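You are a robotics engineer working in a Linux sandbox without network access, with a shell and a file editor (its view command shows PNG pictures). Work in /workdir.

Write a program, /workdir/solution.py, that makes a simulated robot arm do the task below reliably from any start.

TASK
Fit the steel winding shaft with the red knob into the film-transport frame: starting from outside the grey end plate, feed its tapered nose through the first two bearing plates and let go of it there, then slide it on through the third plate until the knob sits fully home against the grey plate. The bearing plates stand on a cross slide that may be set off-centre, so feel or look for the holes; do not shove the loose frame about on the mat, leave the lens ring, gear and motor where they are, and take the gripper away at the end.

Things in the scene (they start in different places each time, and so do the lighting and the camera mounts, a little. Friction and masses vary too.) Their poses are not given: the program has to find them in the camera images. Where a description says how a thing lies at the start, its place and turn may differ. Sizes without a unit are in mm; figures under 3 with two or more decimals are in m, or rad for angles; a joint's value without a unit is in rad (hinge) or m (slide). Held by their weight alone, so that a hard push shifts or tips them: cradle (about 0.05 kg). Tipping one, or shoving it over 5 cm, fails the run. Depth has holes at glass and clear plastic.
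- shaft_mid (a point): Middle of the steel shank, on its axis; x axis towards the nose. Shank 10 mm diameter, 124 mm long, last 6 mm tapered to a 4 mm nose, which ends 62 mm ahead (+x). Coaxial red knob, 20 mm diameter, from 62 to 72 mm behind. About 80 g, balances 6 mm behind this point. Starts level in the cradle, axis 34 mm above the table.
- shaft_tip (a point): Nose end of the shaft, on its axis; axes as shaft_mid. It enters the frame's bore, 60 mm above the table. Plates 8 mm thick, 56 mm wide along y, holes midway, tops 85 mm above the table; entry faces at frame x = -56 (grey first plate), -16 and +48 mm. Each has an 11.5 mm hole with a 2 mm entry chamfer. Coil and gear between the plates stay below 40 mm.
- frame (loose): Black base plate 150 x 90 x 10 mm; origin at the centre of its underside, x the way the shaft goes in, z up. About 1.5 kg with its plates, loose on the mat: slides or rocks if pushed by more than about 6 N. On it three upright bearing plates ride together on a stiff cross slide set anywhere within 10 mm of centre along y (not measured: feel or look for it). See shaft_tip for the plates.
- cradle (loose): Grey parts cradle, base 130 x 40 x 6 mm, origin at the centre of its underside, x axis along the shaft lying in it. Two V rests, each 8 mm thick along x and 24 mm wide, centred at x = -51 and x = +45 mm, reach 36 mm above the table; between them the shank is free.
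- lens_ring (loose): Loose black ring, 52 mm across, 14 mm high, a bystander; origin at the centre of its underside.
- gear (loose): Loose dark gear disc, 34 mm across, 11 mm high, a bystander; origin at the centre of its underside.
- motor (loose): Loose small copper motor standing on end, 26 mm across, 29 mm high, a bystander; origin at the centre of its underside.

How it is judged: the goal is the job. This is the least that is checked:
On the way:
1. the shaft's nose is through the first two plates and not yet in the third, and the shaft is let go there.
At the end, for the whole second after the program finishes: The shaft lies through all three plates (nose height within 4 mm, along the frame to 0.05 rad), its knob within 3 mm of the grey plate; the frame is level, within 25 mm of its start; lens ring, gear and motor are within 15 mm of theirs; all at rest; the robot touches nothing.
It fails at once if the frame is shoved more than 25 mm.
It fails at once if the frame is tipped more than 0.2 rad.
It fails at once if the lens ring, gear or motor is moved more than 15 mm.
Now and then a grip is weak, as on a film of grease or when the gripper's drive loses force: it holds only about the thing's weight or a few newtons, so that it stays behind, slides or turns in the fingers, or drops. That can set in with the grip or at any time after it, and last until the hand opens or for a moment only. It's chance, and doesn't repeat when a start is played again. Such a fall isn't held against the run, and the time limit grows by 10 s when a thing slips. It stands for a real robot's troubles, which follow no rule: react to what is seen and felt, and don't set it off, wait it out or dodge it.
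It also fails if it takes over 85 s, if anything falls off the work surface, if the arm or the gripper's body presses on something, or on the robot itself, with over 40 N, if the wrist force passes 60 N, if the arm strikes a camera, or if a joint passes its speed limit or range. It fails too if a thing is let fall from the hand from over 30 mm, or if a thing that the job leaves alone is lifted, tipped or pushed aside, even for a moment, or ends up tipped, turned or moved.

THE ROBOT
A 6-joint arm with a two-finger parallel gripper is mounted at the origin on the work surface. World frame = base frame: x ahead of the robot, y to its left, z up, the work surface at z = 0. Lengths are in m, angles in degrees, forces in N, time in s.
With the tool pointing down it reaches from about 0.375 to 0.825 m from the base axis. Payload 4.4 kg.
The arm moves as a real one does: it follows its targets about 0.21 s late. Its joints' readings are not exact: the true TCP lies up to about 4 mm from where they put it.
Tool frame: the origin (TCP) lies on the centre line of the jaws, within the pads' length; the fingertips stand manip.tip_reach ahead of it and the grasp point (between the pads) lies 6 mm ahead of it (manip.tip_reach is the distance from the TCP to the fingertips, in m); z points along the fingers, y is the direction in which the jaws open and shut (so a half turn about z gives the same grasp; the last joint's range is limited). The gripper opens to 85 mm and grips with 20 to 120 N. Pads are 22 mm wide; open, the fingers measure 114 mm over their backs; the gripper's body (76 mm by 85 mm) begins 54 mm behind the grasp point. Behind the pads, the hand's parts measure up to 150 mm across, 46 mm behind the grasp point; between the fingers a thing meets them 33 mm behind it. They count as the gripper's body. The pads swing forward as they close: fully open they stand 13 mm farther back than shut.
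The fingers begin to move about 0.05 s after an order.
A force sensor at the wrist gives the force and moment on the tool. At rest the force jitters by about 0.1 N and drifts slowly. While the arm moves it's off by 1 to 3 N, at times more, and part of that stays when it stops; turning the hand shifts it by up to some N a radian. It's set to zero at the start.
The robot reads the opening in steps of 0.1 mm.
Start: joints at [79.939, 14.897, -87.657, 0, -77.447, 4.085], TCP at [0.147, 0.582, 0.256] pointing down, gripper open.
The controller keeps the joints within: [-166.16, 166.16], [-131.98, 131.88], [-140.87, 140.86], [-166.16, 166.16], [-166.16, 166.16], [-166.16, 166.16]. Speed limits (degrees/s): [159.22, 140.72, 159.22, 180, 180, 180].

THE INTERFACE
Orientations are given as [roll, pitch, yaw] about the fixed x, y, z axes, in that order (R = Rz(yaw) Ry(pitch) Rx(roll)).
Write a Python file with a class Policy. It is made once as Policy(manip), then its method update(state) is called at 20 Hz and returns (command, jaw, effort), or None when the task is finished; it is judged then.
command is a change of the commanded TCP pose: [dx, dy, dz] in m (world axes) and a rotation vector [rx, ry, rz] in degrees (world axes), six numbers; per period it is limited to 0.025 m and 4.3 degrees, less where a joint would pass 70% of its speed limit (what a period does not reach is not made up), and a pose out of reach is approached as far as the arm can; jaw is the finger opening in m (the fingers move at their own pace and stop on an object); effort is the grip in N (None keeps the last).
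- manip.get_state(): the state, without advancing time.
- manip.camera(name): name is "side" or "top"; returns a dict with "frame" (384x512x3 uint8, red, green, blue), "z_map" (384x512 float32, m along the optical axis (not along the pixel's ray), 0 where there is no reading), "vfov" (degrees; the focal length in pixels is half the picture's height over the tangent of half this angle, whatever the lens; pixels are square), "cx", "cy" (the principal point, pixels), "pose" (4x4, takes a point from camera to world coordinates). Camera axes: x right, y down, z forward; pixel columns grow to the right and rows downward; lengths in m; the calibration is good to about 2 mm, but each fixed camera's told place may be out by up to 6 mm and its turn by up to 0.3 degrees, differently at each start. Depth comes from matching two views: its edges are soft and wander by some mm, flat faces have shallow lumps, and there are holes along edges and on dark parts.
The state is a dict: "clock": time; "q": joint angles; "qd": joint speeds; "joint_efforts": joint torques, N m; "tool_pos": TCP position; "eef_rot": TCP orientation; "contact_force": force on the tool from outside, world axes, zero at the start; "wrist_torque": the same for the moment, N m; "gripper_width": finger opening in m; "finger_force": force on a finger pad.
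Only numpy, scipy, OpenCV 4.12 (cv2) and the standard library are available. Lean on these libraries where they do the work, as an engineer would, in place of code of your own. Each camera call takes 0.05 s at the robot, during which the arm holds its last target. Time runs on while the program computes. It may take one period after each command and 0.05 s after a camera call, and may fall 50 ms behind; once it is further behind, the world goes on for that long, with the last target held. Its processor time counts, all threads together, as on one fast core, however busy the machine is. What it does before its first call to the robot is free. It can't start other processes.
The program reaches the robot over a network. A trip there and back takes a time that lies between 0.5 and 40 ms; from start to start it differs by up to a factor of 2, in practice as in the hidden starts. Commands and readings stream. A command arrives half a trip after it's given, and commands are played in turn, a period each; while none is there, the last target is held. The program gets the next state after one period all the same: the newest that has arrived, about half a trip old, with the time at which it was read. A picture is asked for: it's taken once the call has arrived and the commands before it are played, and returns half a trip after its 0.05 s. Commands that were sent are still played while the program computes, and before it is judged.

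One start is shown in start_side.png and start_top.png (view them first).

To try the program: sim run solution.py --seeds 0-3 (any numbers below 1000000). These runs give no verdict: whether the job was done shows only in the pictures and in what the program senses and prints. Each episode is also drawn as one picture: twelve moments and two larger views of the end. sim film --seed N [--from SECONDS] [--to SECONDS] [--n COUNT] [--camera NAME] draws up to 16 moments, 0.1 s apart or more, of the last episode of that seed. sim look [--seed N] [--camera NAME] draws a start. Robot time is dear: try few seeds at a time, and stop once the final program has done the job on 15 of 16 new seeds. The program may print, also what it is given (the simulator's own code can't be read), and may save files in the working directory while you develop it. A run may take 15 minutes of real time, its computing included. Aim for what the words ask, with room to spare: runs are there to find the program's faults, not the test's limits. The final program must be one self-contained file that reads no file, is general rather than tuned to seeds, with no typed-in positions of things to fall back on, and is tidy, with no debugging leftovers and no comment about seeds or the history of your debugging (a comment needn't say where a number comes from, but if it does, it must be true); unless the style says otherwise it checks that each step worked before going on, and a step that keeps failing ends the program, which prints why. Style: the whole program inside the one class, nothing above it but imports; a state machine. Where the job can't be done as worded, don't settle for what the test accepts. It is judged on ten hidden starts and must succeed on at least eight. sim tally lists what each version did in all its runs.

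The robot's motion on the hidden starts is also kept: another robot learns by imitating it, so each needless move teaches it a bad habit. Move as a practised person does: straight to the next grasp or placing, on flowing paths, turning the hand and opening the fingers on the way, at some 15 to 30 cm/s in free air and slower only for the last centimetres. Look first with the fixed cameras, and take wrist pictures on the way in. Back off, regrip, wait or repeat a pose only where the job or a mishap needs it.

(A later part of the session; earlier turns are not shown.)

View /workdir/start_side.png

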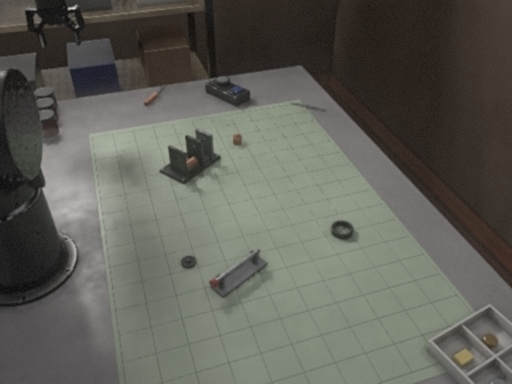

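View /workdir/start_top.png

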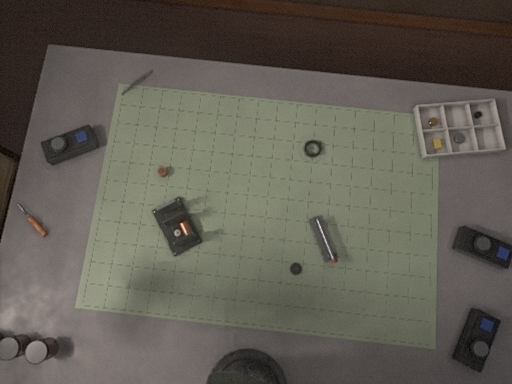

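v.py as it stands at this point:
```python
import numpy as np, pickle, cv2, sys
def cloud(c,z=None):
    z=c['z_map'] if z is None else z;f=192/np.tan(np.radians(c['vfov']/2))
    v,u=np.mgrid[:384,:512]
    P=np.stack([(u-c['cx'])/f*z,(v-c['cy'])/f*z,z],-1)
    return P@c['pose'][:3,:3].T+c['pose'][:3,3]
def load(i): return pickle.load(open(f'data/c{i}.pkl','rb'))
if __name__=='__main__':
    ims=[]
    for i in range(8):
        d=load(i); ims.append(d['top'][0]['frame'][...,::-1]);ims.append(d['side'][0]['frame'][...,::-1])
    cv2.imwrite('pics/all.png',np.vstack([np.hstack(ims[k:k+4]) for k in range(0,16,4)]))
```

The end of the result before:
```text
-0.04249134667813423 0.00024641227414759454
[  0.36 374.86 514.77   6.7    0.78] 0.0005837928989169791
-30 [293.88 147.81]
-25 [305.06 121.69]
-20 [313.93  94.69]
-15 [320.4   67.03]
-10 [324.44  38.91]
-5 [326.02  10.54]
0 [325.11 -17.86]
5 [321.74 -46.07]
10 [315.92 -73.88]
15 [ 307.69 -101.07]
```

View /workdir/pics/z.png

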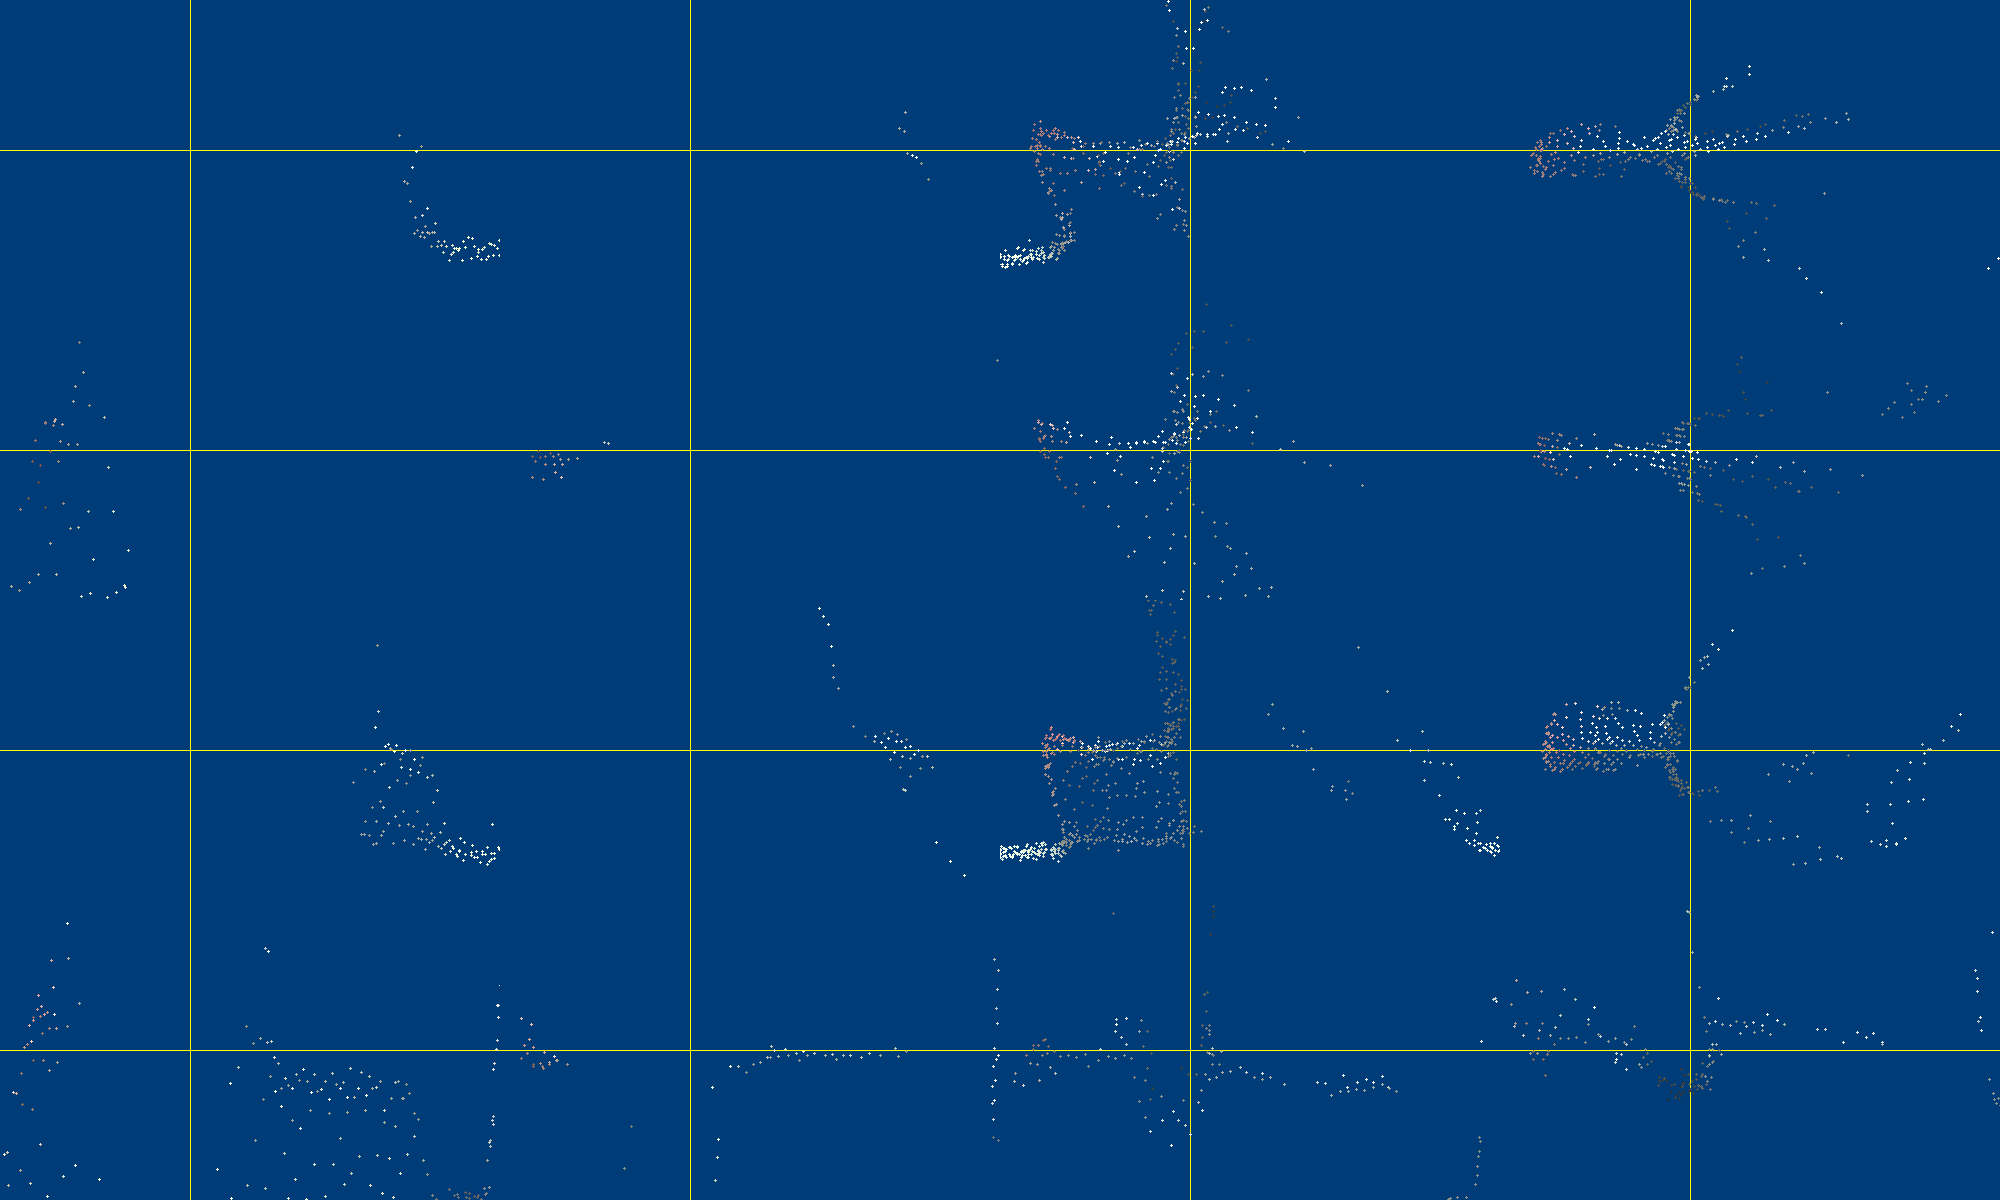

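```bash
cd /workdir; cat > solution.py <<'E'
import cv2
import numpy as np
from scipy import optimize
from scipy.spatial.transform import Rotation


class Policy:
    """Fits the winding shaft into the film-transport frame.

    A state machine. Each state is a generator method that yields one motion
    command per period and returns the name of the next state.

        survey > pick > carry > aim > feed > let_go > push > withdraw > done
        after a mishap: back_out, inspect, lay_down, stand_clear

    A hand pose is [x, y, z, yaw, lean]: the grasp point, the heading of the
    hand's x axis, and its lean about the jaw axis. Units are m, rad, N and s.
    """

    # Shaft. Distances along it count from the centre of the knob.
    KNOB_RADIUS = 0.010
    KNOB_HALF = 0.005
    NOSE = 0.129
    GRIP_AT = 0.045             # between the cradle's rear V rest and the balance point
    CRADLE_HEIGHT = 0.034
    MAT_PITCH = 0.042           # lying on knob and shank, the nose points down by this much

    # Frame
    PLATES = (-0.056, -0.016, 0.048)
    BORE_HEIGHT = 0.060
    STANDOFF = 0.016            # nose to grey plate when aiming
    FEED_DEPTH = 0.064          # nose past the grey plate's face when let go
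    LEAST_DEPTH = 0.055         # full shank diameter through the second plate

    # Robot
    PERIOD = 0.05
    TCP_BEHIND = 0.006          # TCP behind the grasp point
    PAD_HALF = 0.011
    SENSOR_LEVER = 0.177        # force sensor to grasp point
    WRIST_LEVER = 0.30          # wrist to grasp point, roughly
    INNER_REACH = 0.338         # least wrist radius at bore height, with a margin
    LAST_JOINT = np.radians(155)
    GRIP_FORCE = 30.0
    SPEED = 0.29
    ACCELERATION = 0.7
    TURN_ARM = 0.22             # weighs hand rotation against travel
    UP = np.array([0.0, 0.0, 1.0])

    # Places to try (sideways, upwards) when the nose meets the plate instead of the hole
    PROBES = ((0, 0), (0, 0), (0, 0.006), (0, -0.006), (0.006, 0.002), (-0.006, 0.002),
              (0.006, -0.005), (-0.006, -0.005), (0, 0.012))
    MOST_VISITS = {"survey": 9, "pick": 5, "inspect": 6, "lay_down": 3, "aim": 16, "feed": 14, "push": 3}

    def __init__(self, manip):
        self.manip = manip
        self.tip = manip.tip_reach - self.TCP_BEHIND    # fingertips ahead of the grasp point
        self.state = "survey"
        self.steps = None
        self.visits = {}
        self.trouble = ""       # the latest mishap, for the final message
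        self.now = None         # latest robot state
        self.pose = None        # commanded hand pose
        self.jaw = 0.085
        self.cameras = {}       # corrected camera poses
        self.clutter = None     # xy of everything that stands on the table
        self.frame = None       # x, y of the plates' centre line, yaw, slide offset
        self.shaft = None       # knob centre, yaw and pitch of the shaft lying free
        self.sense = 1          # +1 if the nose points along the hand's x axis, else -1
        self.held = None        # knob centre in the hand's axes
        self.tilt = 0.0         # nose-down pitch of the shaft in the hand
        self.slipped = False    # the shaft may have moved since it was last measured
        self.doubt = 0.0        # added uncertainty of `held` after a slip
        self.misses = 0

    # ------------------------------------------------------------------ state machine

    def update(self, state):
        self.now = state
        if self.pose is None:
            self.pose = self.measured_pose()
        while self.state not in ("done", "failed"):
            if self.steps is None:
                self.visits[self.state] = self.visits.get(self.state, 0) + 1
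                if self.visits[self.state] > self.MOST_VISITS.get(self.state, np.inf):
                    self.state = self.fail(f"'{self.state}' keeps failing ({self.trouble})")
                    break
                self.steps = getattr(self, self.state)()
            try:
                return next(self.steps), self.jaw, self.GRIP_FORCE
            except StopIteration as finished:
                self.state, self.steps = finished.value, None
        return None

    def fail(self, why):
        print("Stopped:", why)
        return "failed"

    def mishap(self, what, next_state):
        print(f"{self.now['clock']:.1f} s: {what}")
        self.trouble = what
        return next_state

    def survey(self):
        """Finds the frame and the shaft with both cameras."""
        views = [self.picture(name, 2) for name in ("top", "side")]
        if self.frame is None:
            if not self.find_frame(views):
                self.trouble = "the frame is not to be seen"
                return "survey"
            self.shaft = self.find_shaft(views)
        else:
            self.track_frame(views)
            self.shaft = yield from self.find_resting_shaft(views)
        if self.shaft is None:
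            return self.mishap("the shaft is not to be seen", "stand_clear")
        return "let_go" if self.lies_in_bore() else "pick"

    def pick(self):
        """Comes down over the shank and grips it."""
        knob, heading, pitch = self.shaft
        grip = knob + self.GRIP_AT * self.axis(heading, pitch)
        yaw, self.sense = self.choose_yaw(grip, heading)
        lean = np.clip(pitch + self.lean_for_reach(), -0.45, 0.45)
        grip[2] = max(grip[2], self.tip + self.PAD_HALF * abs(np.sin(lean)) + 0.002)
        goal = np.r_[grip, yaw, self.sense * lean]
        self.jaw = 0.036
        if (yield from self.glide(self.route(goal, self.raised(goal, 0.13)))):
            return self.mishap("the hand touched something on the way to the shaft", "stand_clear")
        self.jaw = 0.026
        yield from self.settle(0.002)
        yield from self.close_on_shank()
        if not (self.has_shaft() and self.grip_is_firm()):
            return self.mishap("no firm grip on the shank", "stand_clear")
        pose = self.measured_pose()
        self.held = (knob - pose[:3]) @ self.attitude(pose)
        self.held[1] = 0.0
        self.tilt = pitch - lean
        self.slipped, self.doubt, self.misses = False, 0.0, 0
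        return "carry"

    def carry(self):
        """Brings the nose in front of the first hole, with a glance at the knob on the way."""
        goal = self.feed_pose(-self.STANDOFF)
        over = self.raised(goal, 0.14)
        path = self.route(goal, over)
        seen = [i for i, pose in enumerate(path) if pose[2] > 0.125 and self.knob_in_sight(pose)]
        split = seen[-1] if seen else len(path)
        stop = yield from self.glide(path[:split], holding=True)
        if not stop and seen:
            view = self.picture("side")
            if not self.knob_near(view, self.knob_at(self.measured_pose()), 0.016):
                return self.mishap("the shaft has turned in the fingers", "inspect")
            stop = yield from self.glide(path[split:], holding=True)
        if stop == "lost":
            return self.mishap("the shaft has left the fingers", "stand_clear")
        if stop:
            return self.mishap("the shaft touched something on the way", "inspect")
        return "aim"

    def aim(self):
        """Measures the shaft against the frame in the same pictures, which cancels camera and arm errors."""
        yield from self.settle()
        views = [self.picture(name) for name in ("side", "top")]
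        if not self.has_shaft():
            return self.mishap("the shaft has left the fingers", "stand_clear")
        if not self.grip_is_firm():
            return self.mishap("the grip has gone weak", "inspect")
        if not self.measure_held(views):
            return self.mishap("the shaft is not where the hand took it", "inspect")
        if not self.can_feed():
            return self.mishap("the shaft sits too badly in the fingers", "inspect")
        return "feed"

    def feed(self):
        """Feeds the nose through two plates, giving way to the side forces of the chamfers."""
        axes = self.turn(self.frame[2])
        probe = axes @ np.r_[0, self.PROBES[self.misses]]
        start = self.feed_pose(-self.STANDOFF + 0.008)
        start[:3] += probe
        yield from self.glide(self.plan([start], speed=0.05, end_speed=0.015))
        rest = yield from self.rest_wrench()
        depths = []
        while True:
            commanded, depth = self.depth(self.pose), self.depth(self.measured_pose())
            force = self.felt(rest) @ axes
            self.watch_grip()
            if not self.has_shaft():
                return self.mishap("the shaft has left the fingers", "stand_clear")
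            if commanded >= self.FEED_DEPTH:
                break
            depths.append(depth)
            side = force[1:] * max(0.0, 1 - 0.35 / max(np.hypot(*force[1:]), 1e-6))
            square_on = depth < 0.008 and -force[0] > 1.5 and np.hypot(*force[1:]) < -0.25 * force[0]
            if (square_on and depth - depths[-6:][0] < 0.001) or (len(depths) > 30 and depth - depths[-30] < 0.0007):
                if depth > self.LEAST_DEPTH:
                    break
                self.misses += 1
                return self.mishap(f"the nose is blocked {1000 * depth:.0f} mm into the frame", "back_out")
            speed = np.interp(commanded, (-0.008, -0.003, 0.007, 0.014, 0.032, 0.039, 0.046, 0.051, 0.058, 0.064),
                              (0.016, 0.010, 0.010, 0.035, 0.035, 0.016, 0.016, 0.030, 0.030, 0.012))
            advance = speed * np.clip((2.2 + force[0]) / 1.2, -0.3, 1.0)
            velocity = np.r_[advance, np.clip(0.002 * side, -0.005, 0.005)]
            yield self.step(self.pose + np.r_[axes @ velocity * self.PERIOD, 0, 0])
        yield from self.settle(0.002)
        depth = self.depth(self.measured_pose())
        seen = self.depth_seen([self.picture("side")], depth)
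        if seen is not None and seen < min(self.LEAST_DEPTH, depth - 0.006):
            self.slipped = True
            return self.mishap("the shaft has slid back in the fingers", "back_out")
        knob = self.bore_point(depth - self.NOSE)
        self.shaft = (knob, self.frame[2], 0.0)
        return "let_go"

    def let_go(self):
        """Opens the fingers, draws them back past the knob and shuts them behind it."""
        forward = self.axis(self.frame[2])
        if self.held is not None:
            self.jaw = 0.032
            if not (yield from self.wait_for(lambda: self.now["gripper_width"] > 0.018)):
                return self.fail("the fingers do not open")
            goal = self.pose.copy()
            goal[:3] += forward * (self.sense * self.held[0] - self.KNOB_HALF - self.PAD_HALF - 0.009)
            self.held = None
            path = self.plan([goal], speed=0.15)
        else:
            behind = self.shaft[0] - forward * (self.KNOB_HALF + self.PAD_HALF + 0.012)
            yaw, self.sense = self.choose_yaw(behind, self.frame[2])
            goal = np.r_[behind, yaw, self.sense * self.lean_for_reach()]
            self.jaw = 0.0
            path = self.route(goal, self.raised(goal, 0.14))
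        if (yield from self.glide(path)):
            return self.mishap("the hand caught on the way behind the knob", "stand_clear")
        yield from self.settle(0.004)
        self.jaw = 0.0
        if not (yield from self.wait_for(lambda: self.now["gripper_width"] < 0.008)):
            return self.mishap("the fingers have shut on the knob", "stand_clear")
        return "push"

    def push(self):
        """Pushes the knob with the side of the shut fingers until it meets the grey plate."""
        forward = self.axis(self.frame[2])
        home = self.bore_point(-2 * self.KNOB_HALF - self.PAD_HALF)
        rest = yield from self.rest_wrench()
        speed, pressed = 0.0, 0
        while pressed < 2:
            left = (home - self.pose[:3]) @ forward
            if left < -0.016:
                return self.mishap("the knob was not felt", "stand_clear")
            resistance = -self.felt(rest) @ forward
            pressed = pressed + 1 if resistance > 1.9 else 0
            limit = np.interp(left, (0.005, 0.012, 0.026, 0.040), (0.007, 0.020, 0.022, 0.060))
            speed = 0.0 if pressed else min(limit, speed + 0.008)
            yield self.step(self.pose + np.r_[forward * speed * self.PERIOD, 0, 0])
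        self.short_by = (home - self.measured_pose()[:3]) @ forward
        return "withdraw"

    def withdraw(self):
        """Takes the hand away and checks that the knob is home."""
        back = self.pose - np.r_[0.03 * self.axis(self.frame[2]), 0, 0]
        yield from self.glide(self.plan([back, self.raised(back, 0.20)], straight=0.006))
        yield from self.settle(0.02)
        view = self.picture("side", 2)
        self.track_frame([view])
        home = self.NOSE - self.KNOB_HALF
        seen = self.depth_seen([view], home)
        if self.short_by > 0.008 or (seen is not None and seen < home - 0.004):
            return self.mishap("the knob is not home", "stand_clear")
        return "done"

    def back_out(self):
        """Draws the nose back out of the frame for another try."""
        depth = self.depth(self.pose)
        goal = self.pose - np.r_[(depth + self.STANDOFF) * self.axis(self.frame[2]), 0, 0]
        if (yield from self.glide(self.plan([goal], speed=0.05), holding=True)) == "lost":
            return self.mishap("the shaft has left the fingers", "stand_clear")
        if self.misses >= len(self.PROBES):
            return "lay_down"
        return "inspect" if self.slipped or self.misses == 1 else "aim"

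    def inspect(self):
        """Shows the shaft side-on to the camera and measures how it sits in the fingers."""
        here = self.measured_pose()
        sight = self.cameras["side"][:3, 3] - here[:3]
        across = np.arctan2(sight[1], sight[0]) + np.pi / 2
        goal = self.raised(here, 0.14)
        goal[3] = self.nearest_yaw(goal, across, np.pi, here[3])
        goal[3] += np.clip(here[3] - goal[3], -0.5, 0.5)
        stop = yield from self.glide(self.plan([self.raised(here, 0.14), goal]), holding=True)
        yield from self.settle()
        if stop == "lost" or not self.has_shaft():
            return self.mishap("the shaft has left the fingers", "stand_clear")
        if not self.search_held(self.picture("side", 2)):
            return self.mishap("the shaft cannot be made out in the fingers", "lay_down")
        return "carry" if self.grip_is_firm() and self.can_feed() else "lay_down"

    def lay_down(self):
        """Lays a badly held shaft on a clear part of the mat, its low end trailing, to grip it afresh."""
        knob = self.knob_at(self.pose) - self.pose[:3]
        shank = self.NOSE * self.held_axis(self.pose)
        low = min(knob, knob + shank, key=lambda end: end[2])
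        spot, yaw = self.clear_spot()
        outward = np.sign(low @ self.axis(self.pose[3])) or 1.0
        trail = -outward * self.axis(yaw)
        level = self.tip + 0.006
        slack = np.linalg.norm(low) - np.hypot(*low[:2])
        goal = np.r_[spot - slack * trail, yaw, 0.0]
        goal[2] = max(0.025 - low[2], level + 0.01)
        stop = yield from self.glide(self.route(goal, self.raised(goal, goal[2] + 0.05)), holding=True)
        rest = yield from self.rest_wrench()
        travel = 0.0
        for _ in range(160):
            if stop == "lost" or not self.has_shaft() or self.pose[2] <= level:
                break
            load = self.felt(rest)[2]
            sink = 0.025 * np.clip((7.0 - load) / 4.0, -0.5, 1.0)
            drag = 0.03 if (load > 1.0 or travel > 0) and travel < slack + 0.02 else 0.0
            travel += drag * self.PERIOD
            if load > 6.0 and self.pose[2] < level + 0.012:
                break
            yield self.step(self.pose + np.r_[(drag * trail - sink * self.UP) * self.PERIOD, 0, 0])
        yield from self.settle(0.002)
        for width in (0.011, 0.012, 0.013, 0.014, 0.015, 0.016, 0.018, 0.022, 0.028):
            self.jaw = width
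            yield np.zeros(6)
        return "stand_clear"

    def stand_clear(self):
        """Lifts the empty hand and swings the arm aside, so that both cameras see where the shaft lies."""
        self.held = None
        self.jaw = 0.036
        yield from self.wait_for(lambda: self.now["gripper_width"] > 0.026)
        here = self.measured_pose()
        bearing = np.arctan2(here[1], here[0])
        swing = min(bearing + 0.6, 1.35) - bearing
        goal = np.r_[0.5 * self.axis(bearing + swing) + 0.22 * self.UP, here[3] + swing, 0.0]
        yield from self.glide(self.plan([self.raised(self.pose, 0.16), goal]), guarded=False)
        yield from self.settle(0.01)
        return "survey"

    # ------------------------------------------------------------------ geometry

    @staticmethod
    def turn(yaw, pitch=0.0):
        return Rotation.from_euler("ZY", [yaw, pitch]).as_matrix()

    @staticmethod
    def axis(yaw, pitch=0.0):
        """Unit vectors for headings and nose-down pitches."""
        yaw, pitch = np.broadcast_arrays(yaw, pitch)
        return np.stack([np.cos(yaw) * np.cos(pitch), np.sin(yaw) * np.cos(pitch), -np.sin(pitch)], -1)

    @staticmethod
    def raised(pose, height):
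        return np.r_[pose[:2], max(pose[2], height), pose[3:]]

    def attitude(self, pose):
        return self.turn(pose[3], pose[4])

    def knob_at(self, pose):
        return pose[:3] + self.attitude(pose) @ self.held

    def held_axis(self, pose, tilt=None):
        tilt = self.tilt if tilt is None else tilt
        return self.axis(pose[3] + (self.sense < 0) * np.pi, tilt + self.sense * pose[4])

    def bore_point(self, depth):
        """The point on the bore's axis that lies `depth` past the grey plate's face."""
        return np.r_[self.frame[:2], self.BORE_HEIGHT] + (self.PLATES[0] + depth) * self.axis(self.frame[2])

    def depth(self, pose):
        """How far the held shaft's nose is past the grey plate's face."""
        return (self.knob_at(pose) - self.bore_point(0)) @ self.axis(self.frame[2]) + self.NOSE

    def feed_pose(self, depth):
        """The hand pose that holds the shaft on the bore's axis with its nose at `depth`."""
        knob = self.bore_point(depth - self.NOSE)
        yaw = self.nearest_yaw(knob, self.frame[2] + (self.sense < 0) * np.pi, 2 * np.pi, self.pose[3])
        lean = -self.sense * self.tilt
        return np.r_[knob - self.turn(yaw, lean) @ self.held, yaw, lean]

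    def last_joint(self, place, yaw):
        return np.arctan2(place[1], place[0]) + 0.09 - yaw      # the arm's plane lies a little left of the hand

    def nearest_yaw(self, place, yaw, period, near):
        """Of the yaws that repeat with `period`, the one nearest to `near` within the last joint's range."""
        options = yaw + period * np.arange(-4, 5)
        excess = np.maximum(np.abs(self.last_joint(place, options)) - self.LAST_JOINT, 0)
        return options[np.argmin(np.abs(options - near) + 1000 * excess)]

    def choose_yaw(self, place, heading):
        """The way round to take the shaft that suits the frame as well, with the least turning."""
        entry = self.bore_point(-self.NOSE)
        best = None
        for sense in (1, -1):
            flip = (sense < 0) * np.pi
            first = self.nearest_yaw(place, heading + flip, 2 * np.pi, self.pose[3])
            second = self.nearest_yaw(entry, self.frame[2] + flip, 2 * np.pi, first)
            widest = max(abs(self.last_joint(place, first)), abs(self.last_joint(entry, second)))
            cost = abs(first - self.pose[3]) + abs(second - first) + 1000 * max(widest - self.LAST_JOINT, 0)
            if best is None or cost < best[0]:
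                best = (cost, first, sense)
        return best[1:]

    def wrist_radius(self, place, lean):
        return np.hypot(*(place + self.WRIST_LEVER * np.sin(lean) * self.axis(self.frame[2]))[:2])

    def lean_for_reach(self):
        """The least lean towards the nose that lets the arm reach the aiming pose of a frame near its base."""
        place = self.bore_point(self.GRIP_AT - self.NOSE - self.STANDOFF)
        leans = np.arange(0, 0.25, 0.005)
        return next((lean for lean in leans if self.wrist_radius(place, lean) >= self.INNER_REACH), leans[-1])

    def can_feed(self):
        """Whether the shaft, held as it is, can be levelled and fed in with the fingers clear of the plate."""
        lean = -self.tilt
        free = self.NOSE - np.linalg.norm(self.held) - self.PAD_HALF - 0.02 * abs(np.sin(lean))
        reach = self.wrist_radius(self.feed_pose(-self.STANDOFF)[:3], lean)
        return abs(lean) < 0.27 and free > self.LEAST_DEPTH + 0.004 and reach > self.INNER_REACH - 0.012

    def lies_in_bore(self):
        knob, heading, pitch = self.shaft
        nose = knob + self.NOSE * self.axis(heading, pitch)
        ends = (np.array([knob, nose]) - self.bore_point(0)) @ self.turn(self.frame[2])
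        return ends[1, 0] > 0.04 and np.abs(ends[:, 1:]).max() < 0.012

    def clear_spot(self):
        """A nearby place and a hand yaw at which the shaft can lie well away from everything."""
        radius, bearing = np.meshgrid(np.arange(0.46, 0.69, 0.03), np.arange(-0.7, 0.7, 0.05))
        spots = (radius[..., None] * self.axis(bearing)).reshape(-1, 3)
        room = np.linalg.norm(spots[:, None, :2] - self.clutter, axis=2).min(1)
        spot = spots[np.argmax(np.minimum(room, 0.15) - 0.1 * np.linalg.norm(spots - self.pose[:3], axis=1))]
        return spot, self.nearest_yaw(spot, self.pose[3], np.pi / 4, self.pose[3])

    # ------------------------------------------------------------------ motion and touch

    def measured_pose(self):
        tool = Rotation.from_euler("xyz", self.now["eef_rot"], degrees=True).as_matrix()
        yaw = np.arctan2(tool[1, 0], tool[0, 0])
        if self.pose is not None:
            yaw += 2 * np.pi * np.round((self.pose[3] - yaw) / (2 * np.pi))
        return np.r_[self.now["tool_pos"] + self.TCP_BEHIND * tool[:, 2], yaw, -np.arcsin(tool[2, 0])]

    def step(self, pose):
        """The command that takes the commanded pose to `pose`."""
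        old, new = self.attitude(self.pose), self.attitude(pose)
        shift = pose[:3] - self.pose[:3] + self.TCP_BEHIND * (new[:, 2] - old[:, 2])
        self.pose = np.array(pose)
        return np.r_[shift, Rotation.from_matrix(new @ old.T).as_rotvec(degrees=True)]

    def span(self, change):
        return np.maximum(np.linalg.norm(change[..., :3], axis=-1),
                          self.TURN_ARM * np.linalg.norm(change[..., 3:], axis=-1))

    def route(self, goal, over):
        """Up, across and down to `goal` by way of `over`, clear of the frame and the robot's base."""
        line = np.linspace(self.pose[:3], over[:3], 30)
        height = over[2]
        if np.hypot(*(line[:, :2] - self.frame[:2]).T).min() < 0.11:
            height = max(height, 0.18 if self.held is not None else 0.14)
        corners = [self.raised(self.pose, height), self.raised(over, height), goal]
        radii = np.hypot(line[:, 0], line[:, 1])
        if radii.min() < min(0.39, radii[0] - 0.01, radii[-1] - 0.01):
            middle = (corners[0] + corners[1]) / 2
            middle[:2] *= 0.47 / np.hypot(*middle[:2])
            corners.insert(1, middle)
        return self.plan(corners)

    def plan(self, corners, speed=SPEED, end_speed=0.0, straight=0.04):
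        """One pose per period along the corners, rounded off except for `straight` at both ends."""
        knots = [self.pose]
        for corner in corners:
            if self.span(corner - knots[-1]) > 0.002:
                knots.append(corner)
        knots = knots[:-1] + [corners[-1]] if len(knots) > 1 else [self.pose, corners[-1]]
        outline = [knots[0]]
        blend = np.linspace(0, 1, 40)[:, None]
        for i in range(1, len(knots) - 1):
            cuts = []
            for j in (i - 1, i + 1):
                length = self.span(knots[j] - knots[i])
                cut = max(length - straight, 0.2 * length) if j in (0, len(knots) - 1) else length / 2
                cuts.append(knots[i] + (knots[j] - knots[i]) * min(cut, 0.25) / length)
            outline.extend((1 - blend) ** 2 * cuts[0] + 2 * blend * (1 - blend) * knots[i] + blend ** 2 * cuts[1])
        outline = np.array(outline + [knots[-1]])
        along = np.r_[0, np.cumsum(self.span(np.diff(outline, axis=0)) + 1e-9)]

        def at(distance):
            return np.stack([np.interp(distance, along, column) for column in outline.T], 1)

        marks, gap = np.linspace(0, along[-1], 20 + int(along[-1] / 0.005), retstep=True)
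        bend = np.linalg.norm(np.gradient(np.gradient(at(marks)[:, :3], gap, axis=0), gap, axis=0), axis=1)
        limit = np.minimum(speed, np.sqrt(self.ACCELERATION / (bend + 1e-6)))
        limit = np.minimum(limit, 0.04 + 4.0 * (marks[-1] - marks))
        limit[0], limit[-1] = 0.0, end_speed
        pace = np.sqrt((limit ** 2 + 2 * self.ACCELERATION * np.abs(marks[:, None] - marks)).min(1))
        times = np.r_[0, np.cumsum(2 * gap / (pace[1:] + pace[:-1]))]
        ticks = np.linspace(0, times[-1], int(times[-1] / self.PERIOD) + 2)[1:]
        return at(np.interp(ticks, times, marks))

    def glide(self, path, holding=False, guarded=True):
        """Plays a path. Returns "contact" or "lost" if it had to stop, else None."""
        force = self.now["contact_force"].copy()
        for pose in path:
            if holding:
                self.watch_grip()
                if not self.has_shaft():
                    return "lost"
            if guarded and np.linalg.norm(self.now["contact_force"] - force) > 9.0:
                target = self.measured_pose()
                for pose in np.linspace(self.pose, target, 2 + int(self.span(target - self.pose) / 0.014))[1:]:
                    yield self.step(pose)
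                return "contact"
            force += 0.05 * (self.now["contact_force"] - force)
            yield self.step(pose)
        return None

    def wait_for(self, condition, periods=20):
        for _ in range(periods):
            if condition():
                return True
            yield np.zeros(6)
        return condition()

    def settle(self, tolerance=None):
        """Waits for the lagging arm to come within `tolerance` of its target, or by default to rest."""
        def arrived():
            error = self.span(self.measured_pose() - self.pose)
            return error < tolerance if tolerance else error < 0.003 and np.abs(self.now["qd"]).max() < 1.0

        if not (yield from self.wait_for(arrived, 14)) and self.span(self.measured_pose() - self.pose) > 0.004:
            self.pose = self.measured_pose()    # the controller has cut the move short

    def close_on_shank(self):
        while self.jaw > 0.008:
            self.jaw -= 0.003
            yield np.zeros(6)
        self.jaw = 0.0
        yield from self.wait_for(lambda: self.now["finger_force"] > 0.8 * self.GRIP_FORCE, 10)

    def has_shaft(self):
        return 0.005 < self.now["gripper_width"] < 0.013

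    def grip_is_firm(self):
        return self.now["finger_force"] > 0.5 * self.GRIP_FORCE

    def watch_grip(self):
        self.slipped = self.slipped or not self.grip_is_firm()

    def wrench(self):
        return np.r_[self.now["contact_force"], self.now["wrist_torque"]]

    def rest_wrench(self):
        readings = [self.wrench()]
        for _ in range(2):
            yield np.zeros(6)
            readings.append(self.wrench())
        return np.mean(readings, 0)

    def felt(self, rest):
        """Force on the hand since `rest`. Across the hand's heading the moment gives it with less noise."""
        change = self.wrench() - rest
        axes = self.turn(self.pose[3])
        force, moment = change[:3] @ axes, change[3:] @ axes
        force[1] = moment[0] / self.SENSOR_LEVER
        if self.held is None:
            force[0] = -moment[1] / self.SENSOR_LEVER
        return axes @ force

    # ------------------------------------------------------------------ cameras

    def picture(self, name, count=1):
        """The mean of `count` shots, with the camera's model."""
        shots = [self.manip.camera(name) for _ in range(count)]
        self.now = self.manip.get_state()
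        depths = np.stack([shot["z_map"] for shot in shots])
        rgb = np.mean([shot["frame"] for shot in shots], 0, dtype=np.float32)
        view = {"name": name, "rgb": rgb, "grey": cv2.cvtColor(rgb, cv2.COLOR_RGB2GRAY),
                "depth": depths.sum(0) / np.maximum((depths > 0).sum(0), 1),
                "focal": 0.5 * rgb.shape[0] / np.tan(np.radians(shots[0]["vfov"] / 2)),
                "centre": np.array([shots[0]["cx"], shots[0]["cy"]])}
        if name not in self.cameras:
            self.cameras[name] = np.array(shots[0]["pose"])
            self.level_camera(view)
        return view

    def level_camera(self, view):
        """Corrects the camera's height and tilt so that it sees the table at z = 0."""
        pose = self.cameras[view["name"]]
        points = self.cloud(view)[::4, ::4].reshape(-1, 3)
        points = points[(np.abs(points[:, 2]) < 0.02) & (points[:, 0] > 0.25) & (np.hypot(*points[:, :2].T) < 0.85)]
        terms = np.c_[points[:, :2] - pose[:2, 3], np.ones(len(points))]
        flat = np.ones(len(points), bool)
        for _ in range(3):
            plane = np.linalg.lstsq(terms[flat], points[flat, 2], rcond=None)[0]
            flat = np.abs(terms @ plane - points[:, 2]) < 0.005
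        pose[:3, :3] = Rotation.from_rotvec([-plane[1], plane[0], 0]).as_matrix() @ pose[:3, :3]
        pose[2, 3] -= plane[2]

    def eye(self, view):
        return self.cameras[view["name"]][:3, 3]

    def rays(self, view, pixels):
        """World directions of pixels, scaled to unit depth."""
        flat = (pixels - view["centre"]) / view["focal"]
        rotation = self.cameras[view["name"]][:3, :3]
        return flat @ rotation[:, :2].T + rotation[:, 2]

    def cloud(self, view):
        pixels = np.dstack(np.indices(view["depth"].shape)[::-1])
        depth = np.where(view["depth"] > 0, view["depth"], np.nan)
        return self.eye(view) + self.rays(view, pixels) * depth[..., None]

    def in_camera(self, view, points):
        return (points - self.eye(view)) @ self.cameras[view["name"]][:3, :3]

    def project(self, view, points):
        local = self.in_camera(view, points)
        return local[..., :2] / local[..., 2:] * view["focal"] + view["centre"]

    @staticmethod
    def sample(image, pixels):
        grid = pixels.reshape(len(pixels), -1, 2).astype(np.float32)
        return cv2.remap(image, grid, None, cv2.INTER_LINEAR, borderMode=cv2.BORDER_REPLICATE).reshape(pixels.shape[:-1])

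    # ------------------------------------------------------------------ seeing the frame

    def find_frame(self, views):
        """Locates the frame and shifts both cameras so that they agree on its place."""
        cloud = self.cloud(views[0])
        rough = self.find_plate_tops(cloud)
        if rough is None:
            return False
        places, yaw, slide = self.fit_frame(views, np.r_[rough, 0.0], (3, 3, 2.5, 2, 1.5, 1, 0.7, 0.5, 0.5, 0.5, 0.5))
        self.frame = np.r_[places.mean(0), yaw, slide]
        for view, place in zip(views, places):
            self.eye(view)[:2] += self.frame[:2] - place
        standing = cv2.blur(np.nan_to_num(cloud[..., 2]), (5, 5)) > 0.007
        points = cloud[::2, ::2][standing[::2, ::2]]
        self.clutter = points[(np.hypot(*points[:, :2].T) < 0.95) & (points[:, 2] < 0.1), :2]
        return True

    def track_frame(self, views):
        places, yaw, _ = self.fit_frame(views, self.frame, (2, 1.5, 1, 0.5, 0.5), fit_slide=False)
        self.frame[:3] = np.r_[places.mean(0), yaw]

    def find_plate_tops(self, cloud):
        """Rough x, y and yaw of the three unevenly spaced plates, from the top camera's depth."""
        tall = (cloud[..., 2] > 0.06) & (cloud[..., 2] < 0.10) & (np.hypot(cloud[..., 0], cloud[..., 1]) > 0.22)
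        count, labels = cv2.connectedComponents(cv2.dilate(tall.astype(np.uint8), np.ones((23, 23), np.uint8)))
        best_cost, best = 2e-5, None
        for label in range(1, count):
            points = cloud[tall & (labels == label)][:, :2]
            if not 60 < len(points) < 1500:
                continue

            def misfit(guess):
                local = (points - guess[:2]) @ self.turn(guess[2])[:2, :2]
                return np.r_[np.abs(local[:, :1] - self.PLATES - 0.004).min(1), np.maximum(np.abs(local[:, 1]) - 0.022, 0)]

            centre, size, angle = cv2.minAreaRect(points.astype(np.float32))
            angle = np.radians(angle + 90 * (size[1] > size[0]))
            for yaw in (angle, angle - np.pi):
                fit = optimize.least_squares(misfit, [*centre, yaw], loss="soft_l1", f_scale=0.004,
                                             x_scale=[1, 1, 20], max_nfev=15)
                cost = fit.cost / len(points) + 0.02 * ((max(size) - 0.114) ** 2 + (min(size) - 0.058) ** 2)
                if cost < best_cost:
                    best_cost, best = cost, fit.x
        return best

    def frame_faces(self, view, frame):
        """Numbers and image outlines of the frame's faces that look at the camera, far ones first."""
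        axes, origin = self.turn(frame[2]), np.r_[frame[:2], 0]
        eye = (self.eye(view) - origin) @ axes
        boxes = [(0, np.array([[-0.075, -0.045 - frame[3], 0], [0.075, 0.045 - frame[3], 0.01]]))]
        for k in np.argsort(-np.abs(np.array(self.PLATES) + 0.004 - eye[0])):
            boxes.append((k + 1, np.array([[self.PLATES[k], -0.028, 0.01], [self.PLATES[k] + 0.008, 0.028, 0.085]])))
        numbers, faces = [], []
        for k, box in boxes:
            for normal in range(3):
                if not box[0, normal] <= eye[normal] <= box[1, normal]:
                    face = np.empty((4, 3))
                    face[:, normal] = box[int(eye[normal] > box[1, normal]), normal]
                    face[:, normal - 1] = box[[0, 1, 1, 0], normal - 1]
                    face[:, normal - 2] = box[[0, 0, 1, 1], normal - 2]
                    numbers.append(1 + 3 * k + normal)
                    faces.append(face)
        return numbers, self.project(view, np.array(faces) @ axes.T + origin)

    def fit_frame(self, views, start, blurs, fit_slide=True):
        """Fits a drawing of the frame to the pictures, coarse to fine: a place per view, one yaw and slide."""
        units = np.array([0.001, 0.001, 0.015, 0.001])
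        frames = np.tile(start, (len(views), 1))
        size = 2 * len(views) + 2
        columns = [[2 * k, 2 * k + 1, size - 2, size - 1] for k in range(len(views))]
        for blur in blurs:
            normal, pull = np.diag([1.0] * (size - 1) + [1.0 if fit_slide else 1e12]), np.zeros(size)
            for view, frame, own in zip(views, frames, columns):
                matrix, vector = self.compare_frame(view, frame, units, blur)
                normal[np.ix_(own, own)] += matrix
                pull[own] += vector
            change = np.clip(1.3 * np.linalg.solve(normal, pull), -3, 3)
            frames += units * change[columns]
        return frames[:, :2], frames[0, 2], frames[0, 3]

    def compare_frame(self, view, frame, units, blur):
        """Normal equations for one step of the fit. Faces take any shade; a band-pass removes shadow and glare."""
        fine, shades = 5, 13
        outline = self.frame_faces(view, frame)[1].reshape(-1, 2)
        low, high = np.maximum(outline.min(0).astype(int) - 9, 0), outline.max(0).astype(int) + 10
        image = view["grey"][low[1]:high[1], low[0]:high[0]]
        image = 100 * (image / np.median(image)) ** 2

        def band(layers):
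            sharp = cv2.GaussianBlur(layers, (0, 0), blur)
            return (sharp - cv2.GaussianBlur(sharp, (0, 0), 1.0 + 2 * blur)).reshape(image.size, -1)

        def paint(placed, shade):
            canvas = np.full(np.multiply(image.shape, fine), shade[0], np.uint8)
            for number, face in zip(*self.frame_faces(view, placed)):
                corners = np.rint(((face - low + 0.5) * fine - 0.5) * 16).astype(np.int32)
                cv2.fillConvexPoly(canvas, corners, int(shade[number]), shift=4)
            return canvas

        def shrink(canvas):
            small = cv2.resize(canvas.astype(np.float32), image.shape[::-1], interpolation=cv2.INTER_AREA)
            return cv2.GaussianBlur(small, (0, 0), 0.5)

        numbers = paint(frame, np.arange(shades))
        cover = band(np.dstack([shrink(numbers == number) for number in range(shades)]))
        seen = band(image)[:, 0]
        weight = np.ones(image.size)
        for _ in range(3):
            shade = np.linalg.solve(cover.T * weight @ cover + 0.02 * np.eye(shades), cover.T * weight @ seen)
            residual = seen - cover @ shade
            weight = 1 / (1 + (residual / 3.0) ** 2)
        shade = np.clip(shade + 128, 0, 255)
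        slopes = [band(shrink(paint(frame + unit, shade)) - shrink(paint(frame - unit, shade))) / 2
                  for unit in np.diag(units)]
        terms = np.hstack(slopes + [cover])
        covariance = np.linalg.inv(terms.T * weight @ terms + 0.02 * np.eye(4 + shades))
        matrix = np.linalg.inv(covariance[:4, :4])
        return matrix, matrix @ (covariance @ (terms.T * weight @ residual))[:4]

    # ------------------------------------------------------------------ seeing the shaft

    def red_spots(self, view):
        """Knob-like blobs as (pixel, area, copper); `copper` is near 0 for the knob and 0.5 for coil and motor."""
        if "spots" not in view:
            rgb = cv2.GaussianBlur(view["rgb"], (0, 0), 0.7)
            red = (rgb @ np.float32([1, -1.6, 0.6])) / (rgb @ np.float32([1, 1, 1]) + 30)
            count, labels, stats, _ = cv2.connectedComponentsWithStats((red > 0.045).astype(np.uint8))
            view["spots"] = []
            for label in np.flatnonzero((stats[:, 4] >= 8) & (stats[:, 4] <= 400)):
                rows, columns = np.nonzero(labels == label)
                redness = red[rows, columns]
                weight = np.minimum(redness, 0.75 * redness.max()) - 0.03
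                colour = weight @ rgb[rows, columns]
                copper = (colour[1] - colour[2]) / max(colour[0] - colour[1], 1e-3)
                if copper < 0.42:
                    pixel = np.array([columns @ weight, rows @ weight]) / weight.sum()
                    view["spots"].append((pixel, int((redness > 0.45 * redness.max()).sum()), copper))
        return view["spots"]

    def knob_near(self, view, place, radius):
        """The red spot nearest to where `place` appears, if within `radius` of it."""
        expected = self.project(view, place)
        spot = min(self.red_spots(view), key=lambda spot: np.linalg.norm(spot[0] - expected), default=None)
        scale = view["focal"] / self.in_camera(view, place)[2]
        return spot if spot and np.linalg.norm(spot[0] - expected) < radius * scale else None

    def share_seen(self, view, spot, place, direction):
        """The spot's area as a share of the whole knob's outline."""
        sight = place - self.eye(view)
        end_on = abs(sight @ direction) / np.linalg.norm(sight)
        area = np.pi * self.KNOB_RADIUS ** 2 * end_on + 4 * self.KNOB_RADIUS * self.KNOB_HALF * np.sqrt(1 - end_on ** 2)
        return spot[1] / (area * (view["focal"] / self.in_camera(view, place)[2]) ** 2)

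    def locate(self, sightings, guess, spread):
        """The place that best fits (view, pixel, noise) sightings and a guess, and the squared misfit.

        The columns of `spread` are the guess's standard errors.
        """
        def misfit(offset):
            place = guess + spread @ offset
            return np.concatenate([offset] + [(self.project(view, place) - pixel) / noise for view, pixel, noise in sightings])

        fit = optimize.least_squares(misfit, np.zeros(spread.shape[1]), method="lm")
        return guess + spread @ fit.x, 2 * fit.cost

    def hidden_by_hand(self, eye, pose, points):
        """Whether the fingers or the gripper's body lie between `points` and the camera."""
        sight = eye - points
        sight /= np.linalg.norm(sight, axis=-1, keepdims=True)
        along = points[..., None, :] + np.arange(0, 0.16, 0.008)[:, None] * sight[..., None, :]
        x, y, z = np.moveaxis(np.abs((along - pose[:3]) @ self.attitude(pose) + 0.02 * self.UP), -1, 0)
        fingers = (x < 0.017) & (y < np.interp(z, (0.03, 0.075), (0.02, 0.07))) & (along[..., 2] > pose[2] - 0.02)
        return (fingers | ((z > 0.07) & (np.hypot(x, y) < 0.048))).any(-1)

    def knob_in_sight(self, pose):
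        rim = self.knob_at(pose) + 0.007 * np.r_[np.eye(3), -np.eye(3)]
        return not self.hidden_by_hand(self.cameras["side"][:3, 3], pose, rim).any()

    def shank_profiles(self, view, knob, directions, pose=None):
        """For each direction from the knob: the brightness slope across the shank, summed along it."""
        stations = np.arange(0.016, self.NOSE - 0.006, 0.003)
        points = knob + directions[:, None] * stations[:, None]
        pixels = self.project(view, points)
        run = pixels[:, -1] - pixels[:, 0]
        across = run[:, ::-1] * [-1, 1] / np.linalg.norm(run, axis=1, keepdims=True)
        across *= view["focal"] / self.in_camera(view, knob)[2]
        offsets = np.linspace(-0.008, 0.008, 9)
        strip = self.sample(np.sqrt(view["grey"]), pixels[:, :, None] + across[:, None, None] * offsets[:, None])
        slope = np.tanh(np.diff(strip, axis=2))
        if pose is not None:
            slope[self.hidden_by_hand(self.eye(view), pose, points)] = 0
        return slope.mean(1)

    def shank_score(self, view, knob, directions, pose=None):
        """How clearly a rod, with an edge on either side, runs from the knob in each direction."""
        profile = self.shank_profiles(view, knob, directions, pose)
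        return np.sqrt((np.maximum(profile, 0) ** 2).sum(1) * (np.minimum(profile, 0) ** 2).sum(1)) ** 0.5

    def find_shaft(self, views):
        """Knob centre, heading and pitch of the free shaft, or None."""
        pairs = []
        for top in self.red_spots(views[0]):
            ray = self.rays(views[0], top[0])
            guess = self.eye(views[0]) + ray * (0.03 - self.eye(views[0])[2]) / ray[2]
            for side in self.red_spots(views[1]):
                sightings = [(views[0], top[0], 1.0), (views[1], side[0], 1.0)]
                knob, misfit = self.locate(sightings, guess, 0.05 * np.eye(3))
                if misfit < 12 and 0.3 < np.hypot(*knob[:2]) < 0.9 and 0 < knob[2] < 0.12:
                    pairs.append((top[2] + side[2], knob, sightings))
        if not pairs:
            return None
        _, knob, sightings = min(pairs, key=lambda pair: pair[0])

        def best_direction(headings, pitches):
            heading, pitch = (grid.ravel() for grid in np.meshgrid(headings, pitches))
            score = sum(self.shank_score(view, knob, self.axis(heading, pitch)) for view in views)
            score[knob[2] - self.NOSE * np.sin(pitch) < -0.003] = 0
            return heading[score.argmax()], pitch[score.argmax()], score.max()

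        heading, pitch, _ = best_direction(np.arange(-np.pi, np.pi, 0.035), np.arange(-0.54, 0.55, 0.06))
        fine = np.linspace(-1, 1, 21)
        heading, pitch, score = best_direction(heading + 0.05 * fine, pitch + 0.08 * fine)
        for height, rest_pitch in ((self.CRADLE_HEIGHT, 0.0), (self.KNOB_RADIUS, self.MAT_PITCH)):
            if abs(knob[2] - height) < 0.006 and abs(pitch - rest_pitch) < 0.05:
                knob, _ = self.locate(sightings, np.r_[knob[:2], height], 0.05 * np.eye(3)[:, :2])
                heading, pitch, score = best_direction(heading + 0.05 * fine, [rest_pitch])
        return (knob, heading, pitch) if score > 0.2 else None

    def find_resting_shaft(self, views):
        """Like find_shaft, but follows a rolling shaft until it lies still."""
        shaft = self.find_shaft(views)
        for _ in range(20):
            if shaft is None:
                break
            before = self.knob_near(views[1], shaft[0], 0.02)
            yield from self.wait_for(lambda: False, 4)
            views = [views[0], self.picture("side", 2)]
            after = self.knob_near(views[1], shaft[0], 0.02)
            if before and after and np.linalg.norm(before[0] - after[0]) < 0.5:
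                break
            views[0] = self.picture("top", 2)
            shaft = self.find_shaft(views)
        return shaft

    def side_on(self, view, pose):
        """Whether the shaft lies across the camera's view enough to show its pitch."""
        sight = (pose[:3] - self.eye(view))[:2]
        return abs(sight @ self.attitude(pose)[:2, 1]) > 0.6 * np.linalg.norm(sight)

    def measure_held(self, views):
        """Updates how the shaft sits in the hand. False if it has moved in a way these views cannot tell."""
        pose = self.measured_pose()
        side, expected = views[0], self.knob_at(pose)
        sightings = []
        for view in views:
            spot = self.knob_near(view, expected, 0.02)
            if spot and self.share_seen(view, spot, expected, self.held_axis(pose)) > 0.75:
                sightings.append((view, spot[0], 0.5 if view is side else 0.8))
        if not sightings:
            return not self.knob_in_sight(pose) and not self.slipped
        doubt = self.doubt + 0.002 * self.slipped
        if self.side_on(side, pose):
            knob, _ = self.locate(sightings, expected, 0.005 * np.eye(3))
            tilts = self.tilt + np.arange(-0.3, 0.3, 0.005)
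            tilt = tilts[self.shank_score(side, knob, self.held_axis(pose, tilts), pose).argmax()]
            if abs(tilt - self.tilt) > 0.02:
                self.held = self.turn(0, self.sense * (tilt - self.tilt)) @ self.held
                doubt += 0.015 * abs(tilt - self.tilt)
                self.tilt = tilt
        elif self.slipped:
            return False
        spread = self.turn(pose[3]) * [0.004 + doubt, 0.003, 0.0013 + doubt]
        knob, misfit = self.locate(sightings, self.knob_at(pose), spread)
        if misfit > 14:
            return False
        self.held = (knob - pose[:3]) @ self.attitude(pose)
        self.slipped = False
        return True

    def search_held(self, view):
        """Measures the shaft in the fingers from scratch, seen side-on."""
        pose = self.measured_pose()
        spot = self.knob_near(view, pose[:3], 0.11)
        if not spot:
            return False
        axes = self.attitude(pose)
        knob, _ = self.locate([(view, spot[0], 0.5)], pose[:3] + axes[:, 1] * self.held[1], axes[:, [0, 2]])
        self.held = (knob - pose[:3]) @ axes
        tilts = np.arctan2(self.held[2], -self.sense * self.held[0]) + np.arange(-0.7, 0.7, 0.005)
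        score = self.shank_score(view, knob, self.held_axis(pose, tilts), pose)
        self.tilt = tilts[score.argmax()]
        self.slipped, self.doubt = False, 0.0012
        return score.max() > 0.08

    def depth_seen(self, views, expected):
        """The nose's depth in the bore as told by the knob, or None if the knob is hidden."""
        forward = self.axis(self.frame[2])
        place = self.bore_point(expected - self.NOSE)
        for view in views:
            spot = self.knob_near(view, place - 0.035 * forward, 0.055)
            if spot and self.share_seen(view, spot, place, forward) > 0.6:
                knob, _ = self.locate([(view, spot[0], 0.5)], place, self.turn(self.frame[2]) * [0.05, 0.001, 0.001])
                return expected + (knob - place) @ forward
        return None
E
cat > t4.py <<'E'
from v import load
from solution import *
import time
np.set_printoptions(suppress=True,linewidth=200)
class M:
    tip_reach=.025
    def __init__(s,d): s.d=d;s.k=0
    def camera(s,n): s.k+=1;return s.d[n][s.k%2]
    def get_state(s): return s.d['st']
for i in range(8):
    p=Policy(M(load(i)));t=time.time()
    V=[p.picture(n,2) for n in('top','side')];c0={k:v.copy() for k,v in p.cameras.items()}
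    p.find_frame(V);t1=time.time();sh=p.find_shaft(V)
    sc=[p.shank_score(v,sh[0],p.axis(np.array([sh[1]]),sh[2]))[0] for v in V]
    h=np.arange(-3.14,3.14,.02);h=h[abs(h-sh[1])>.2];s2=sum(p.shank_score(v,sh[0],p.axis(h,0)) for v in V).max()
    print(i,(p.frame*[1000,1000,57.3,1000]).round(1),((c0['top']-p.cameras['top'])[:2,3]*1000).round(1),(sh[0]*1000).round(1),np.degrees(sh[1:]).round(1),np.round(sc,2),round(s2,2),[round(p.share_seen(v,p.knob_near(v,sh[0],.01),sh[0],p.axis(sh[1])),2) for v in V],round(t1-t,2),round(time.time()-t1,2),p.lean_for_reach(),len(p.clutter))
E
OMP_NUM_THREADS=1 python3 t4.py
```

```text
0 [557.5  53.8  63.3   6.2] [ 0.9 -0.3] [ 469.7 -387.6   34. ] [40.6  0. ] [1.21 1.51] 0.38 [np.float64(1.07), np.float64(0.69)] 0.7 0.32 0.0 2414
1 [603.  191.3 -96.7  -3. ] [-2.3  3.9] [ 442.1 -376.5   34. ] [37.2  0. ] [0.99 1.43] 0.45 [np.float64(0.81), np.float64(0.89)] 0.56 0.41 0.0 2367
2 [433.6 122.1  30.1  -3.7] [-1.7 -0.2] [ 369.3 -289.    41.6] [67.5  2.8] [1.02 1.48] 0.26 [np.float64(0.82), np.float64(0.76)] 0.69 0.26 0.13 2541
3 [549.7  79.9  79.8   2.5] [ 0.6 -1.7] [ 574.9 -290.2   34. ] [48.9  0. ] [0.95 1.6 ] 0.34 [np.float64(1.19), np.float64(0.69)] 0.49 0.33 0.0 2178
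4 [523.9 221.1  84.6   2.3] [1.2 3.1] [ 499.2 -202.    34. ] [71.8  0. ] [1.15 1.47] 0.44 [np.float64(1.03), np.float64(0.83)] 0.53 0.2 0.0 2447
5 [472.  202.4 -18.4  -3.5] [-0.7 -0.6] [ 474.1 -387.4   34. ] [25.7  0. ] [1.53 1.34] 0.33 [np.float64(1.36), np.float64(0.64)] 0.44 0.36 0.0 2533
6 [555.8  67.9  14.8  -8.9] [1.1 2.5] [ 476.1 -399.4   34. ] [7.4 0. ] [1.05 1.44] 0.35 [np.float64(1.26), np.float64(0.61)] 0.4 0.27 0.0 2264
7 [ 540.1  115.  -101.     9.3] [-1.6  0.2] [ 434.5 -327.4   35.3] [60.1  4.1] [1.03 1.54] 0.31 [np.float64(0.72), np.float64(0.72)] 0.37 0.2 0.0 2552
```

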